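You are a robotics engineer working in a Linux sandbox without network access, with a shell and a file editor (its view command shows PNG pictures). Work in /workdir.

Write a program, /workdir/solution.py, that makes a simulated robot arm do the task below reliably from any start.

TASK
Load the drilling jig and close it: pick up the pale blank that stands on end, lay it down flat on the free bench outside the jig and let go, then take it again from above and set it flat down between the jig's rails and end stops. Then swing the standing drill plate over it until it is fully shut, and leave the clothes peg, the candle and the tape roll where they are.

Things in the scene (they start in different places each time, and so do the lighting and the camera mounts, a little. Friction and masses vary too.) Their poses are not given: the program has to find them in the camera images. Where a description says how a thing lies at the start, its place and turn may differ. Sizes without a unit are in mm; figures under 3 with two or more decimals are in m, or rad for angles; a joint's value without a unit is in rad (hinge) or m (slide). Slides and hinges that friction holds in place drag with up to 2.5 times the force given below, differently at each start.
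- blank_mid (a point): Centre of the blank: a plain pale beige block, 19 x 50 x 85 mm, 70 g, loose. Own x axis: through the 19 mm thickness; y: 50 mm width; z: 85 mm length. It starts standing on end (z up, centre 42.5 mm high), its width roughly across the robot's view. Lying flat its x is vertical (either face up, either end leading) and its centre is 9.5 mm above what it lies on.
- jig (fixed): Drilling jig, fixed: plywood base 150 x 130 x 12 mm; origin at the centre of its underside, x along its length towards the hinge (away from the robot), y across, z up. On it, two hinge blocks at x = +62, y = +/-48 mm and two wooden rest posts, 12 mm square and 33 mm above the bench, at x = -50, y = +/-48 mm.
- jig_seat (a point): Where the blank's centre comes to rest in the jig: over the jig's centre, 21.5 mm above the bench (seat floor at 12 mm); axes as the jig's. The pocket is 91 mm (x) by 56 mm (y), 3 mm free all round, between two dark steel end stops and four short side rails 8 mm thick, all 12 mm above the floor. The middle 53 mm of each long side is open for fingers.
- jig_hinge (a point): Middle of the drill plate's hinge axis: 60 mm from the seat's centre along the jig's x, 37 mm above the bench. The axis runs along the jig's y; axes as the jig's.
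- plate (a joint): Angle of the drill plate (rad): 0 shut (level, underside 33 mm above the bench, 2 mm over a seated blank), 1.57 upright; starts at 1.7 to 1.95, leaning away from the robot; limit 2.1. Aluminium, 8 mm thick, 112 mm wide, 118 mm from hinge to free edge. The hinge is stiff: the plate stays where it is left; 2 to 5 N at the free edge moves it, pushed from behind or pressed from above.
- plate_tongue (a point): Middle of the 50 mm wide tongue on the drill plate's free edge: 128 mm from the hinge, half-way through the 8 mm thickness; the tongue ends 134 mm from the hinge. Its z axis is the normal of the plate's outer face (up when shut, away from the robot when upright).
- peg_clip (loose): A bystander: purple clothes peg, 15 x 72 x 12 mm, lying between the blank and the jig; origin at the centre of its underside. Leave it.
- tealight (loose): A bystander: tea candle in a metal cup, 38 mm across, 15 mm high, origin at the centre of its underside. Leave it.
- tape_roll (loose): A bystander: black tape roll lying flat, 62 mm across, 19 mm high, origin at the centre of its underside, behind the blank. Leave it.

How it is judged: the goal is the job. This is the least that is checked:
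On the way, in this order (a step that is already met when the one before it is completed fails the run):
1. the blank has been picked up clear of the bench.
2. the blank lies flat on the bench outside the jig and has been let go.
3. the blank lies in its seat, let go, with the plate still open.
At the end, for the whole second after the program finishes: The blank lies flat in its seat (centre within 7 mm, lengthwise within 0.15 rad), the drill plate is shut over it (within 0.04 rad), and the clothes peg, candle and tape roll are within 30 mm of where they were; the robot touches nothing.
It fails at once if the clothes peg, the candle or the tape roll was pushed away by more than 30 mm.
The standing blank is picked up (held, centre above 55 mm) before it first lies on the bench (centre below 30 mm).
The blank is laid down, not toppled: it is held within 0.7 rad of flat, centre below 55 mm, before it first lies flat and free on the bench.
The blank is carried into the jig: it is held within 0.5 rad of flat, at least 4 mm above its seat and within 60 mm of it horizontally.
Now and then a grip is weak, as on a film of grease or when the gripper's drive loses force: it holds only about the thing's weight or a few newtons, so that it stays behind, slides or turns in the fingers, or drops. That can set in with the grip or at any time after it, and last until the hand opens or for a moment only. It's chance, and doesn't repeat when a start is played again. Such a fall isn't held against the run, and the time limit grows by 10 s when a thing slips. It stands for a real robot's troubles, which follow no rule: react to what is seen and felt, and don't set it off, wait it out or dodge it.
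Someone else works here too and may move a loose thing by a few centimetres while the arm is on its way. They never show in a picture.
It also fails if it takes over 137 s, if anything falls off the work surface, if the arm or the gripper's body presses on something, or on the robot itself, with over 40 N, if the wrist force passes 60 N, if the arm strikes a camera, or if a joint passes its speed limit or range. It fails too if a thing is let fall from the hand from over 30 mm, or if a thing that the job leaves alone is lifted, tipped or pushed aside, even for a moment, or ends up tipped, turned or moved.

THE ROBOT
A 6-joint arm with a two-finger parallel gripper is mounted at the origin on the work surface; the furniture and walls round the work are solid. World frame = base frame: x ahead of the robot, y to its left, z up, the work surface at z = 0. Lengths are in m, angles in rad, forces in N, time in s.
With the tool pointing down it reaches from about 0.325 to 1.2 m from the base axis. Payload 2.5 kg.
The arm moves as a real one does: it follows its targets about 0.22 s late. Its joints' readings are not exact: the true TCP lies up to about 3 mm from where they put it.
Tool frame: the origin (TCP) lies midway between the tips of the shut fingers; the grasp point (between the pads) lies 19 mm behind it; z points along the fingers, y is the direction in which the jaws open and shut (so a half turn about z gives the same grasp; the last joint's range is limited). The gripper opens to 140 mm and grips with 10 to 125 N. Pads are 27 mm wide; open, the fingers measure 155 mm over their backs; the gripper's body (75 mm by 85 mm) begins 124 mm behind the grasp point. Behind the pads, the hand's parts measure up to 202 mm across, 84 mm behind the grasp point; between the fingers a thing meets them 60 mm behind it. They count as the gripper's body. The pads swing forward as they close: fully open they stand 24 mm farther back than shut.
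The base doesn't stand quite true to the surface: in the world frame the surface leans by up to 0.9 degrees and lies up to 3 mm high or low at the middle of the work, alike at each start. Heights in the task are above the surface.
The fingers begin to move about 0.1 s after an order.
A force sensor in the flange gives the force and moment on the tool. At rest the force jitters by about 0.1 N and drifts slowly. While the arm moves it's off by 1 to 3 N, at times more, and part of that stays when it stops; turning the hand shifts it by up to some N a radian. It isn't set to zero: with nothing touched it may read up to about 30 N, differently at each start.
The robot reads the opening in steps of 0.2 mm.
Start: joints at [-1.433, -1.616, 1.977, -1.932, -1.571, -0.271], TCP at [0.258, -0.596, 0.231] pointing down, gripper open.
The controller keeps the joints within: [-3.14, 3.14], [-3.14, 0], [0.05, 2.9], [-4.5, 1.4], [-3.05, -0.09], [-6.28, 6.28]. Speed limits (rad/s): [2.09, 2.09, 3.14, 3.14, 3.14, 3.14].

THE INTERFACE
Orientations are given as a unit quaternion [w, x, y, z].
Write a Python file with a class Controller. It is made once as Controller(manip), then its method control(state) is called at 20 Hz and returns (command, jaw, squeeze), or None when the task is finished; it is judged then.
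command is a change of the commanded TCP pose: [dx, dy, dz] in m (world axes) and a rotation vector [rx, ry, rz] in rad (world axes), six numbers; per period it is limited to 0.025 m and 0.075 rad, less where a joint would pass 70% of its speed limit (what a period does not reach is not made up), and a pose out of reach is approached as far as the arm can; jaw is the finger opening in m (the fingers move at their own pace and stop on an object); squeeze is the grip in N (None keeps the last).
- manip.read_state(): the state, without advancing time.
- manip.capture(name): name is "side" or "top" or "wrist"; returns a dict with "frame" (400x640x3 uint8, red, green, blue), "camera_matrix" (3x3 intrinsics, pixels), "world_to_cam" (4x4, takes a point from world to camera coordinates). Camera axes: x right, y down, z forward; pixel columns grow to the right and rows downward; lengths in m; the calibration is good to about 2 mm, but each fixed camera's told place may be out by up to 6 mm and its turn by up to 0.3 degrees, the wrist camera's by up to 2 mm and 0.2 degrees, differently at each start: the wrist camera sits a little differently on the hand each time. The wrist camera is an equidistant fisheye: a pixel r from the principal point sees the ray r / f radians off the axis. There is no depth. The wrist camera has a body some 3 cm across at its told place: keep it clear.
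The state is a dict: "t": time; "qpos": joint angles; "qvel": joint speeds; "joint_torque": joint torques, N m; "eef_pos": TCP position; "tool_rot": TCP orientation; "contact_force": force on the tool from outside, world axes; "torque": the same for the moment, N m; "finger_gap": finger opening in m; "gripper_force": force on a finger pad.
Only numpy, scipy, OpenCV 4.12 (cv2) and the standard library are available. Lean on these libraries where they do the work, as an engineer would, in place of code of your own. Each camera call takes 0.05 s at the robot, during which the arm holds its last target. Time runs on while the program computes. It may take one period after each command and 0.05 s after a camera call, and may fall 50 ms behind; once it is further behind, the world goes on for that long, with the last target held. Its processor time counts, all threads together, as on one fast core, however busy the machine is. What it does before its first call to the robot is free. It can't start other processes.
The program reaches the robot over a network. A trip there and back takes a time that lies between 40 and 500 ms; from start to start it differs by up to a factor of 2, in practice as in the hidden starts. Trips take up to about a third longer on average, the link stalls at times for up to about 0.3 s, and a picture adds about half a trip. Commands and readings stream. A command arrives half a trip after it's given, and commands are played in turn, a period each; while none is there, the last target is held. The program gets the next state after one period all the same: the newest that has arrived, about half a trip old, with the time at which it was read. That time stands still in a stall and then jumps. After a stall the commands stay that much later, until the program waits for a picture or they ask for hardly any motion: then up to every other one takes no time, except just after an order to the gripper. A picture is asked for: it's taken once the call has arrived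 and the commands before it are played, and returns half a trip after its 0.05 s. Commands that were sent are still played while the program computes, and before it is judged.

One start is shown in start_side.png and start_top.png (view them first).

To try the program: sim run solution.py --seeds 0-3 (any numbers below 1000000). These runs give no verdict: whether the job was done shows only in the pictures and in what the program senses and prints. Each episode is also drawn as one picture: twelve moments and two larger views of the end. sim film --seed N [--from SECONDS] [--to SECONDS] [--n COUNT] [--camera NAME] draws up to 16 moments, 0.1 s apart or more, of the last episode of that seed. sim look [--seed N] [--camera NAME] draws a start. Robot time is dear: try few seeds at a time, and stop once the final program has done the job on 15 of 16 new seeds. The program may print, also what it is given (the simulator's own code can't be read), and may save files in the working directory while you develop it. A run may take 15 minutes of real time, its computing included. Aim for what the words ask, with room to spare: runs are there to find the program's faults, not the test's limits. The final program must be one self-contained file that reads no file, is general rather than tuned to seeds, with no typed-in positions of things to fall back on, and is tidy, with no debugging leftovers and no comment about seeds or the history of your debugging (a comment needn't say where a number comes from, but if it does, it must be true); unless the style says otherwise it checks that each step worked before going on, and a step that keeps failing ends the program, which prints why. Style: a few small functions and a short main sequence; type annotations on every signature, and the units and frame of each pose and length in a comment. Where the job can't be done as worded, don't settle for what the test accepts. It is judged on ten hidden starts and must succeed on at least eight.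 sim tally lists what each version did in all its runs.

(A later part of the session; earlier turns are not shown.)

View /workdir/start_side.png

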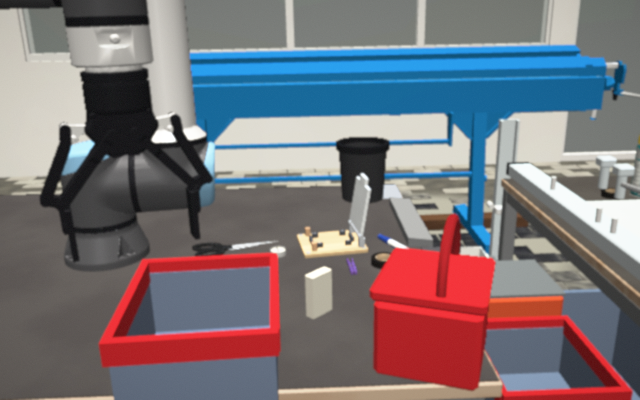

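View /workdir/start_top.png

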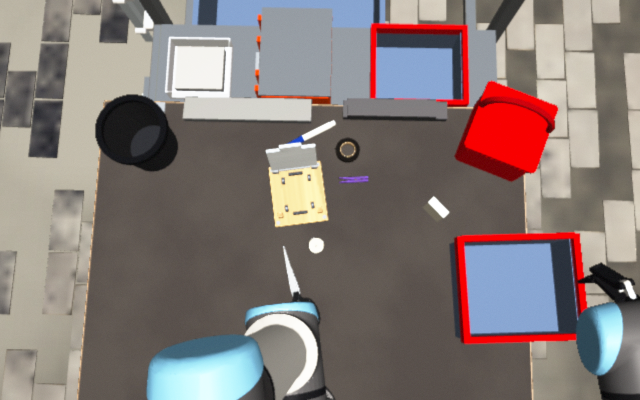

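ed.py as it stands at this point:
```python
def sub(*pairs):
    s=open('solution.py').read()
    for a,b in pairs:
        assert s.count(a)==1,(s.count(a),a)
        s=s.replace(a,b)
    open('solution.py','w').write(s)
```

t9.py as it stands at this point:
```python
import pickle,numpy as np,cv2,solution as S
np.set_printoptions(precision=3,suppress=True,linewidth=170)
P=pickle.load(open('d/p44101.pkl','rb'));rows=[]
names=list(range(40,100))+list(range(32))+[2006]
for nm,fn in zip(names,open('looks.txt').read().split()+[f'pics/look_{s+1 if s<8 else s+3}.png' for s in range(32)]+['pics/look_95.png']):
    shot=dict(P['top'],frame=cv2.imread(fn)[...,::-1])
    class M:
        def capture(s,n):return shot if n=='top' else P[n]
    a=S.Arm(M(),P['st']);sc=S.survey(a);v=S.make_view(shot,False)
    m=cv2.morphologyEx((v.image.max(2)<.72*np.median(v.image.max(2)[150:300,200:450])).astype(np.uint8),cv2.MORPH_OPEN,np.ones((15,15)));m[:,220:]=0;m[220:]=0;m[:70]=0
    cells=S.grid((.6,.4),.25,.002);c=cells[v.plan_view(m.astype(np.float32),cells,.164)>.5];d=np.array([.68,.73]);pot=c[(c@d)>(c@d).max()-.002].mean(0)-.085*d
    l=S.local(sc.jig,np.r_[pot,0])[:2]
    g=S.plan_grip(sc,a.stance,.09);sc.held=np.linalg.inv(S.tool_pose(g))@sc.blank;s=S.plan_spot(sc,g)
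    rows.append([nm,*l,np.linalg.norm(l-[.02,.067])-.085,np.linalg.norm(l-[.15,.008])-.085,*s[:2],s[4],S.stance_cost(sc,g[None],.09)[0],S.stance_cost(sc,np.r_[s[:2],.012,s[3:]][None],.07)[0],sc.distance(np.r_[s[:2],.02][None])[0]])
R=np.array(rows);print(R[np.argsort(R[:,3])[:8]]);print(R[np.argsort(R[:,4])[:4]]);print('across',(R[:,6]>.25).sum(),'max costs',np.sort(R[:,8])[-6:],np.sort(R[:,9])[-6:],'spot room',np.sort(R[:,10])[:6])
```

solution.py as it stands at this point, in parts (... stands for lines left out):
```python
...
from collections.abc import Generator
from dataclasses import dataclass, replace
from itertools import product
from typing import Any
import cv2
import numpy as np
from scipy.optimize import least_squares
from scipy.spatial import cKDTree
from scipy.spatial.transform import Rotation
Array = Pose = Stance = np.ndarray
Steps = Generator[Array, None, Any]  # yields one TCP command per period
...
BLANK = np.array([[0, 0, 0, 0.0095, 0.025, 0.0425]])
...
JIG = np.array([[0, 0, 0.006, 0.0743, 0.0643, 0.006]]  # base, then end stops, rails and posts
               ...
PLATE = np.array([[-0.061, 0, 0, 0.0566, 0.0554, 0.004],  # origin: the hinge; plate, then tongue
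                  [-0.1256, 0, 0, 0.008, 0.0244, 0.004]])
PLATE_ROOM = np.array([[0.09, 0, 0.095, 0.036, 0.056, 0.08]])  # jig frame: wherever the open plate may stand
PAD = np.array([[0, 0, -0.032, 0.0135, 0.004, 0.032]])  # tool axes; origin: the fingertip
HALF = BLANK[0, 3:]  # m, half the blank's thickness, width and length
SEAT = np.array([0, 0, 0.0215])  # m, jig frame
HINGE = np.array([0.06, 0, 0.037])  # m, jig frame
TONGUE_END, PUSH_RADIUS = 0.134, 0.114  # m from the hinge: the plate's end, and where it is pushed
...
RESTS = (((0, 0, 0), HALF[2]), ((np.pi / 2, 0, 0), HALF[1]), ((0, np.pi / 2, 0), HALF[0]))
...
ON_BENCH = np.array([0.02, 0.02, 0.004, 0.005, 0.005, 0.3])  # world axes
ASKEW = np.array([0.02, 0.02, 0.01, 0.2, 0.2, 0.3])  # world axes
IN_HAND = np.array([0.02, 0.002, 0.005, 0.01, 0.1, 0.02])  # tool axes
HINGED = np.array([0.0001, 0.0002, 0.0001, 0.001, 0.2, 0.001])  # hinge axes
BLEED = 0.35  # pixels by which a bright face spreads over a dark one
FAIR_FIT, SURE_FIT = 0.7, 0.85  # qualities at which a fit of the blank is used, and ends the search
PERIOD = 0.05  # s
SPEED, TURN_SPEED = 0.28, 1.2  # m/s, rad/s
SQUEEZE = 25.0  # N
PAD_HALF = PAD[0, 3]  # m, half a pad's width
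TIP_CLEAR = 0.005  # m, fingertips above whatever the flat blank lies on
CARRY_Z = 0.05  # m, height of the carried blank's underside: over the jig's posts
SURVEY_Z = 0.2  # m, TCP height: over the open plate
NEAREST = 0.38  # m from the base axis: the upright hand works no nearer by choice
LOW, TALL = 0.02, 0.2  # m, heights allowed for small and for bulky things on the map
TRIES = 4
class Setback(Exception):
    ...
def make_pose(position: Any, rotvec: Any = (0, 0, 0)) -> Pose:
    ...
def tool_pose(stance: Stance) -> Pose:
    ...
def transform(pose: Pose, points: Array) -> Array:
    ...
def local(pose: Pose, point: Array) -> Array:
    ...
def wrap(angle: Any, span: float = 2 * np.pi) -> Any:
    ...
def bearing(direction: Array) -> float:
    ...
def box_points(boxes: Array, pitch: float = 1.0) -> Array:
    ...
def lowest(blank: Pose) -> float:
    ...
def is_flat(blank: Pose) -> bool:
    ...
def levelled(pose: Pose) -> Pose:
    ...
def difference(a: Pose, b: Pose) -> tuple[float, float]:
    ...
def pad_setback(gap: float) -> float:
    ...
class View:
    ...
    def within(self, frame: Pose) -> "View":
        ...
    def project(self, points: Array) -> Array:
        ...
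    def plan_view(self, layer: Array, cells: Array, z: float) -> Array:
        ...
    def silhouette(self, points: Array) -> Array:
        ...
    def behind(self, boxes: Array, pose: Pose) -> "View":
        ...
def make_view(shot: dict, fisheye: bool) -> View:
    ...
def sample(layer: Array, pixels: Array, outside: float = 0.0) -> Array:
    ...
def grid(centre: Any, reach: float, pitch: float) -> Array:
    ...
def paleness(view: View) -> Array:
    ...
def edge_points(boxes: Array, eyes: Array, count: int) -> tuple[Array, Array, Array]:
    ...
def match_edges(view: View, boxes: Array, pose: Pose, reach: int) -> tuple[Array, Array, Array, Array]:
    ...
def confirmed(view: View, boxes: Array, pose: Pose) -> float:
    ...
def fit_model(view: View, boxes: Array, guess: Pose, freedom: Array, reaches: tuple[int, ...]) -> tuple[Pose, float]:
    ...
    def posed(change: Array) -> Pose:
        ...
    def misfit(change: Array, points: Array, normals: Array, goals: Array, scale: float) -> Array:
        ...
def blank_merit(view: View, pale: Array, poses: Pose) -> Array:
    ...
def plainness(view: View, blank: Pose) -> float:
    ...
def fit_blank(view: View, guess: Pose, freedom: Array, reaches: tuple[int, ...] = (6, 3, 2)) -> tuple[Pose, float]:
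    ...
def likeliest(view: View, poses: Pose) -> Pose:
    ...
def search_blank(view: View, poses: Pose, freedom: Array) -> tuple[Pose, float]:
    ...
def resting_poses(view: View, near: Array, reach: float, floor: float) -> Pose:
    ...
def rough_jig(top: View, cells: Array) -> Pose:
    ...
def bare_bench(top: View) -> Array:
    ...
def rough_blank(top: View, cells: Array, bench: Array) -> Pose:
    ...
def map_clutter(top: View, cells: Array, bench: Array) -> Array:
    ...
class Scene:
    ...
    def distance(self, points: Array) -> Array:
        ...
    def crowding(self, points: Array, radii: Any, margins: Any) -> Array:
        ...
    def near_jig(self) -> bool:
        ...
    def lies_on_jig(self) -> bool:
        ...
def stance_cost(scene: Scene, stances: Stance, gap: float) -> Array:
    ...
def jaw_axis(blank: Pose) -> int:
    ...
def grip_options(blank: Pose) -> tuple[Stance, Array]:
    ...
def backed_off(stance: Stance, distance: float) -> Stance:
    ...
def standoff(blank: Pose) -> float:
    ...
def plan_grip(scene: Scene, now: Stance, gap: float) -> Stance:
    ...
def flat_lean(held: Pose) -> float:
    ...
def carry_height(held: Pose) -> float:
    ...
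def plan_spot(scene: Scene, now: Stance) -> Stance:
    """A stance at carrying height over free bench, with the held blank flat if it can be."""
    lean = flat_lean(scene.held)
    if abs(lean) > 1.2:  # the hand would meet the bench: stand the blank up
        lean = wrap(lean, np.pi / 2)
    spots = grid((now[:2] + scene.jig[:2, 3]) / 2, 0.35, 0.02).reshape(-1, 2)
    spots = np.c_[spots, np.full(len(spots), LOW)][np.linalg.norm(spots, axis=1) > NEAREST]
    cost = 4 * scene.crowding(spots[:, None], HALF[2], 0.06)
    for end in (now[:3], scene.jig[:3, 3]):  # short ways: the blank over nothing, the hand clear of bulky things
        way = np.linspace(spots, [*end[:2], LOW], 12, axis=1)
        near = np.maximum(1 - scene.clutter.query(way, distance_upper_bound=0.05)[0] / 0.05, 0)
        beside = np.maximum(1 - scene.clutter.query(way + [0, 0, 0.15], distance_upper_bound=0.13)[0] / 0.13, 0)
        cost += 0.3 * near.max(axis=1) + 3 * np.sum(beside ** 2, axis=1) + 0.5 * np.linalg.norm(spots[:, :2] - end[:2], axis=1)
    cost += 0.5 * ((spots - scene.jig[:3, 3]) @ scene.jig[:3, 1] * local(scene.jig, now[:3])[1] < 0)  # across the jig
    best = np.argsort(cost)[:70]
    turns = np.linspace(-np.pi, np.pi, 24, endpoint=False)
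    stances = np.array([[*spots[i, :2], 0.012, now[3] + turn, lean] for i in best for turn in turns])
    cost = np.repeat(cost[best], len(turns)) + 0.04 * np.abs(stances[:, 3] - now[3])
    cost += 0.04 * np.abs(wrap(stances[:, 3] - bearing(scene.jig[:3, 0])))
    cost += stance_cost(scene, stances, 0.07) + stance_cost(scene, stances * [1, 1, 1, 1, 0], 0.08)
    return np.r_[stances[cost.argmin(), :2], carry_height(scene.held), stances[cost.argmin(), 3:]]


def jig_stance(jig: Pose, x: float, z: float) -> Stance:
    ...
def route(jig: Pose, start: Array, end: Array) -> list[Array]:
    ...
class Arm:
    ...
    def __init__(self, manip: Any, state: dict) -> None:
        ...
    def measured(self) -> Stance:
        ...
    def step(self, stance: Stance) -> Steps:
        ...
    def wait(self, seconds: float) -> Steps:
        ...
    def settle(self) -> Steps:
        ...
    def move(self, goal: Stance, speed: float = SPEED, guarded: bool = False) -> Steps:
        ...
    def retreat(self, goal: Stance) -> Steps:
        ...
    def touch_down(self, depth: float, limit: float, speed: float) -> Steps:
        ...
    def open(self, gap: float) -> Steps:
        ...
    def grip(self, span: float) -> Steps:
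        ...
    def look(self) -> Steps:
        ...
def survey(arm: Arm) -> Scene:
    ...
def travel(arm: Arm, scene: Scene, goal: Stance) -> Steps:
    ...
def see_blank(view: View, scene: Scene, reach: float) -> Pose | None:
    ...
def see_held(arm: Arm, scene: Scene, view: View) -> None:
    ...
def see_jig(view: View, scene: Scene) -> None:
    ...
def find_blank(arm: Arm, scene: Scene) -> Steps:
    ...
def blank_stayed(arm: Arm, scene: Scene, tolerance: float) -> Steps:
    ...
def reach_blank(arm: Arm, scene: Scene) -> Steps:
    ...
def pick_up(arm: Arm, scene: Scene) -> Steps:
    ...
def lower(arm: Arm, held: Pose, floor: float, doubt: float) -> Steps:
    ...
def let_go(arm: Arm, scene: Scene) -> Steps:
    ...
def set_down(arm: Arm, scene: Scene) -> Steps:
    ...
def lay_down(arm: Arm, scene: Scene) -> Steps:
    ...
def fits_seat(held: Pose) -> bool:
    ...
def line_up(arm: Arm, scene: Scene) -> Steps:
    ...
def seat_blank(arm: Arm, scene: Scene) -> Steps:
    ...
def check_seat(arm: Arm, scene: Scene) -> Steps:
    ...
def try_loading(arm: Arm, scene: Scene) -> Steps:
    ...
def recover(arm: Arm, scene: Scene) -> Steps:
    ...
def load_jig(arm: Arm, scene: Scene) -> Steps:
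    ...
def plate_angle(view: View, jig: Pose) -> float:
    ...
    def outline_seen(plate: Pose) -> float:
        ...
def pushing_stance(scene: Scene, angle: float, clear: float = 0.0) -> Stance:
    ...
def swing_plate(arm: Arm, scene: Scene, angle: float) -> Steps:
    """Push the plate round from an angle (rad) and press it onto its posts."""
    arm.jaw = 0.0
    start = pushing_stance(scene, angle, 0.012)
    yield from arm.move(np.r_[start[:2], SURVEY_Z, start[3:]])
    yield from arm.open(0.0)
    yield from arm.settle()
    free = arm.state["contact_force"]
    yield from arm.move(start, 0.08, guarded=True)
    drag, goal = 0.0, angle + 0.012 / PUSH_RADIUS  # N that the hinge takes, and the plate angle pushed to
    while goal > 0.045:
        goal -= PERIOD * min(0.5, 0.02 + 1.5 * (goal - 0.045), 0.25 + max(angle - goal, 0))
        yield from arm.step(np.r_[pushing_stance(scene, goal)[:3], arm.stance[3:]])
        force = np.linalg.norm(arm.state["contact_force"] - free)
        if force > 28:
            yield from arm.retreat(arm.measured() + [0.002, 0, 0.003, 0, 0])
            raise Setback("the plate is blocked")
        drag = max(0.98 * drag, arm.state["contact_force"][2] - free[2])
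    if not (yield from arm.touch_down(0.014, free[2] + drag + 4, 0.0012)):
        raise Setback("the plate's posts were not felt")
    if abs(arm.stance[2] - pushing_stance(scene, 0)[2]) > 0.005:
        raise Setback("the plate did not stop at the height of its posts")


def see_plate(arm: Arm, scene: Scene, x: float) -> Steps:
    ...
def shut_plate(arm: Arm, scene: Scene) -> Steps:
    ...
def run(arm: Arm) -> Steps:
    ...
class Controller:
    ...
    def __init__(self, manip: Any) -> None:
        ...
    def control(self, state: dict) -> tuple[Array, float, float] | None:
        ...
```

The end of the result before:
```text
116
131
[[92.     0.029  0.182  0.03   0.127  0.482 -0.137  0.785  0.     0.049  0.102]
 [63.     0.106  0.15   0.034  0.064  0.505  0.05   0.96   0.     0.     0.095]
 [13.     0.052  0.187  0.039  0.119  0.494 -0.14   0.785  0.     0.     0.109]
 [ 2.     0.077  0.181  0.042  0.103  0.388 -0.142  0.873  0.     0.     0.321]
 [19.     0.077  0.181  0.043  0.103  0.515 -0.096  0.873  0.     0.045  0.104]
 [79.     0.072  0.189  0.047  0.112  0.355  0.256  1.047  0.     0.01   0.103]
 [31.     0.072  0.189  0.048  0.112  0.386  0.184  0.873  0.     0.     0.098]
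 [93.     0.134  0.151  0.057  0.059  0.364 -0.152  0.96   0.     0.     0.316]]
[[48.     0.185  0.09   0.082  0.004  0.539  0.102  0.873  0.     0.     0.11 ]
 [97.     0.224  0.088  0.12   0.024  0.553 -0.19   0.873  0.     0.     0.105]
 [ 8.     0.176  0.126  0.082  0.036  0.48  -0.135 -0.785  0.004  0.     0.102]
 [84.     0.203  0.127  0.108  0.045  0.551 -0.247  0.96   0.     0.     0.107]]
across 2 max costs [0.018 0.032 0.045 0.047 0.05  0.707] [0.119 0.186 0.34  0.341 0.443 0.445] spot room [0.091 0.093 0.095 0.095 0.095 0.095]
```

```bash
cd /workdir; python3 - <<'E'
s=open('t9.py').read()
a=s.index("    m=cv2.morph");b=s.index("    l=S.local")
s=s[:a]+'''    gr=cv2.GaussianBlur(v.image.max(2),(0,0),1);yy,xx=np.mgrid[-45:46,-45:46];rr=np.hypot(xx,yy);arc=(xx+.75*yy<10)
    K=((abs(rr-39)<1.5)&arc)*1.-((abs(rr-34)<1.5)&arc)*1.*((abs(rr-39)<1.5)&arc).sum()/((abs(rr-34)<1.5)&arc).sum()
    r=cv2.filter2D(np.minimum(gr,75),-1,K.astype(np.float32))[90:190,80:200];u=np.array(np.unravel_index(r.argmax(),r.shape))[::-1]+[80,90]
    ray=v.camera[:3,:3]@np.linalg.solve(v.matrix,[*u,1]);pot=(v.camera[:3,3]+ray*(.164-v.camera[2,3])/ray[2])[:2]
    im=shot['frame'][...,::-1].copy();cv2.circle(im,tuple(int(x) for x in u),37,(0,255,0));cv2.putText(im,str(nm),(90,290),0,.6,(0,255,0),2);IM[nm]=im[80:300,80:320]
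'''+s[b:]+'''
print(R[-1]);ids=[*R[np.argsort(R[:,3])[:4],0],2006,*R[np.argsort(R[:,4])[:5],0]];I=[IM[int(i)] for i in ids]
cv2.imwrite('m.png',cv2.resize(np.vstack([np.hstack(I[:5]),np.hstack(I[5:])]),None,fx=1.4,fy=1.4))
print(R[np.argsort(R[:,8])[-1]],R[np.argsort(R[:,9])[-4:]])
'''
open('t9.py','w').write(s.replace("rows=[]","rows=[];IM={}"))
E
OMP_NUM_THREADS=1 python3 t9.py
```

View /workdir/m.png

```text
[[2006.       0.053    0.159    0.012    0.095    0.517   -0.101    0.96     0.       0.023    0.095]
 [  92.       0.026    0.179    0.028    0.127    0.482   -0.137    0.785    0.       0.049    0.102]
 [  63.       0.102    0.147    0.03     0.062    0.505    0.05     0.96     0.       0.       0.095]
 [  13.       0.048    0.182    0.034    0.117    0.494   -0.14     0.785    0.       0.       0.109]
 [   2.       0.075    0.175    0.036    0.098    0.388   -0.142    0.873    0.       0.       0.321]
 [   1.       0.096    0.162    0.037    0.078    0.378   -0.109    0.873    0.       0.       0.109]
 [  81.       0.045    0.186    0.037    0.122    0.448    0.17     0.96     0.       0.       0.097]
 [  19.       0.071    0.178    0.037    0.102    0.515   -0.096    0.873    0.       0.045    0.104]]
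[[48.     0.182  0.086  0.078 -0.001  0.539  0.102  0.873  0.     0.     0.11 ]
 [41.     0.21   0.07   0.105  0.002  0.482  0.112 -1.047  0.014  0.     0.104]
 [97.     0.219  0.088  0.115  0.02   0.553 -0.19   0.873  0.     0.     0.105]
 [96.     0.156  0.115  0.059  0.022  0.525  0.101  1.047  0.     0.001  0.105]]
across 2 max costs [0.018 0.032 0.045 0.047 0.05  0.707] [0.119 0.186 0.34  0.341 0.443 0.445] spot room [0.091 0.093 0.095 0.095 0.095 0.095]
[2006.       0.053    0.159    0.012    0.095    0.517   -0.101    0.96     0.       0.023    0.095]
[43.     0.18   0.356  0.245  0.264  0.351 -0.151 -1.134  0.707  0.341  0.112] [[24.     0.129  0.282  0.157  0.19   0.521 -0.227  1.134  0.     0.34   0.262]
 [43.     0.18   0.356  0.245  0.264  0.351 -0.151 -1.134  0.707  0.341  0.112]
 [28.     0.166  0.225  0.13   0.133  0.539 -0.105  1.047  0.     0.443  0.105]
 [80.     0.221  0.188  0.15   0.109  0.474 -0.1    1.047  0.     0.445  0.095]]
```

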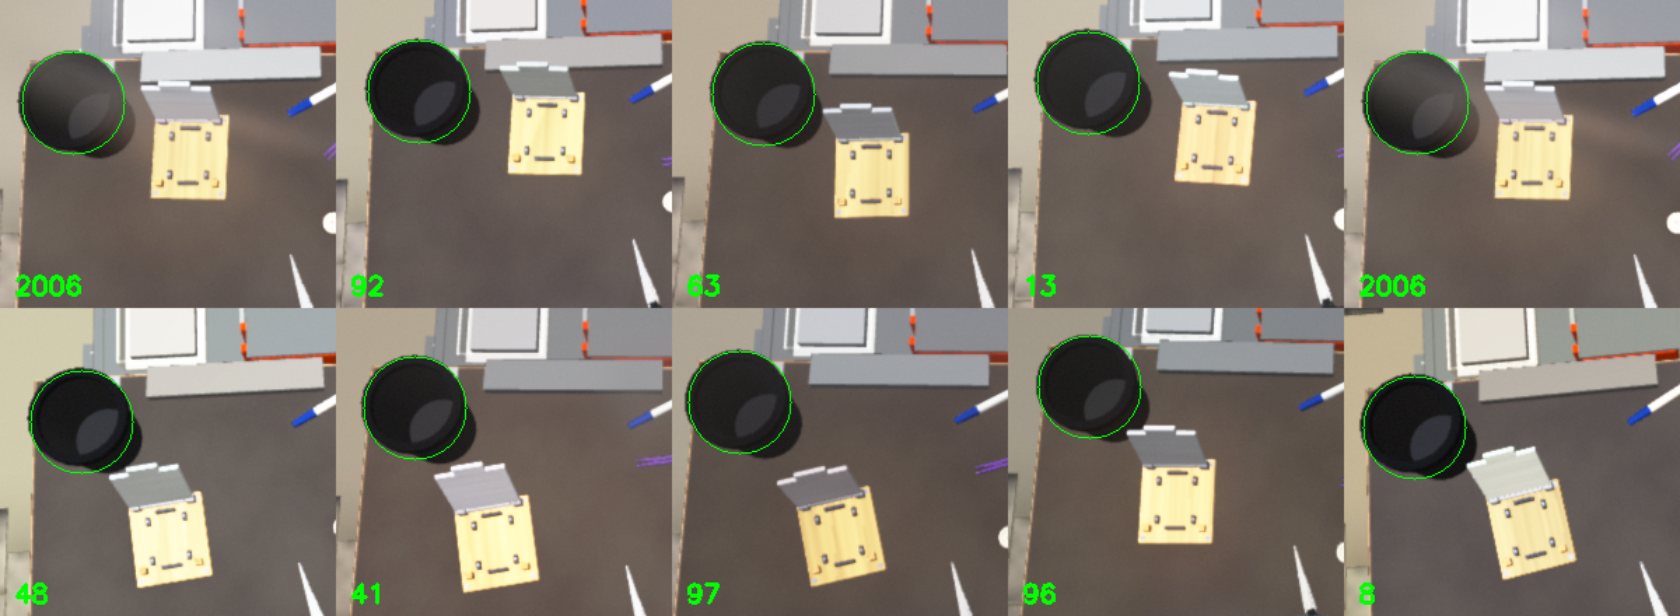

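```bash
cd /workdir; python3 - <<'E'
from ed import sub
sub(('''        cost += 0.3 * near.max(axis=1) + 3 * np.sum(beside ** 2, axis=1) + 0.5 * np''','''        cost += 0.3 * near.max(axis=1) + 3 * np.sum(beside ** 2, axis=1)
        cost += 0.5 * np'''),
('''    start = pushing_stance(scene, angle, 0.012)
''','''    clear = 0.009  # m behind the plate
    start = pushing_stance(scene, angle, clear)
    aside = max((side * np.r_[scene.jig[:3, 1], 0, 0] for side in (-0.012, 0.012)),  # m along the tongue
                key=lambda shift: scene.clutter.query((start + shift)[:3])[0])
    start += aside
'''),
("angle + 0.012 / PUSH_RADIUS","angle + clear / PUSH_RADIUS"),
("        yield from arm.step(np.r_[pushing_stance(scene, goal)[:3], arm.stance[3:]])\n",
 "        stance = pushing_stance(scene, goal) + aside * np.clip(1 - (angle - goal) / 0.5, 0, 1)\n        yield from arm.step(np.r_[stance[:3], arm.stance[3:]])\n"))
E
sim run solution.py --seeds 2006,48,43
```

```text
seed 2006: ran (73.93 s, 1.38 s of it while the program computed)
  peaks (forces smoothed over 0.04 s; joint_speed as a share of its limit): {'wrist_N': 19.8, 'joint_speed': 0.44}; upsets: ['blank was moved 24 mm at 3.0 s']
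  printed:
    Done: the blank is seated and the plate is shut.
seed 48: ran (73.44 s, 1.23 s of it while the program computed)
  peaks (forces smoothed over 0.04 s; joint_speed as a share of its limit): {'wrist_N': 19.34, 'joint_speed': 0.62}; upsets: ['blank was moved 16 mm at 2.9 s']
  printed:
    Done: the blank is seated and the plate is shut.
seed 43: stopped at 9.65 s: the arm or the gripper's body pressed on something with over 40 N (gripper body on parts_bin_c8) (9.65 s, 0.1 s of it while the program computed)
  peaks (forces smoothed over 0.04 s; joint_speed as a share of its limit): {'wrist_N': 44.2, 'joint_speed': 0.37}
seed 43 drawn, picture: /workdir/pics/film_45_43.png
seed 48 drawn, picture: /workdir/pics/film_45_48.png
seed 2006 drawn, picture: /workdir/pics/film_45_2006.png
3 run
```

View /workdir/pics/film_45_43.png

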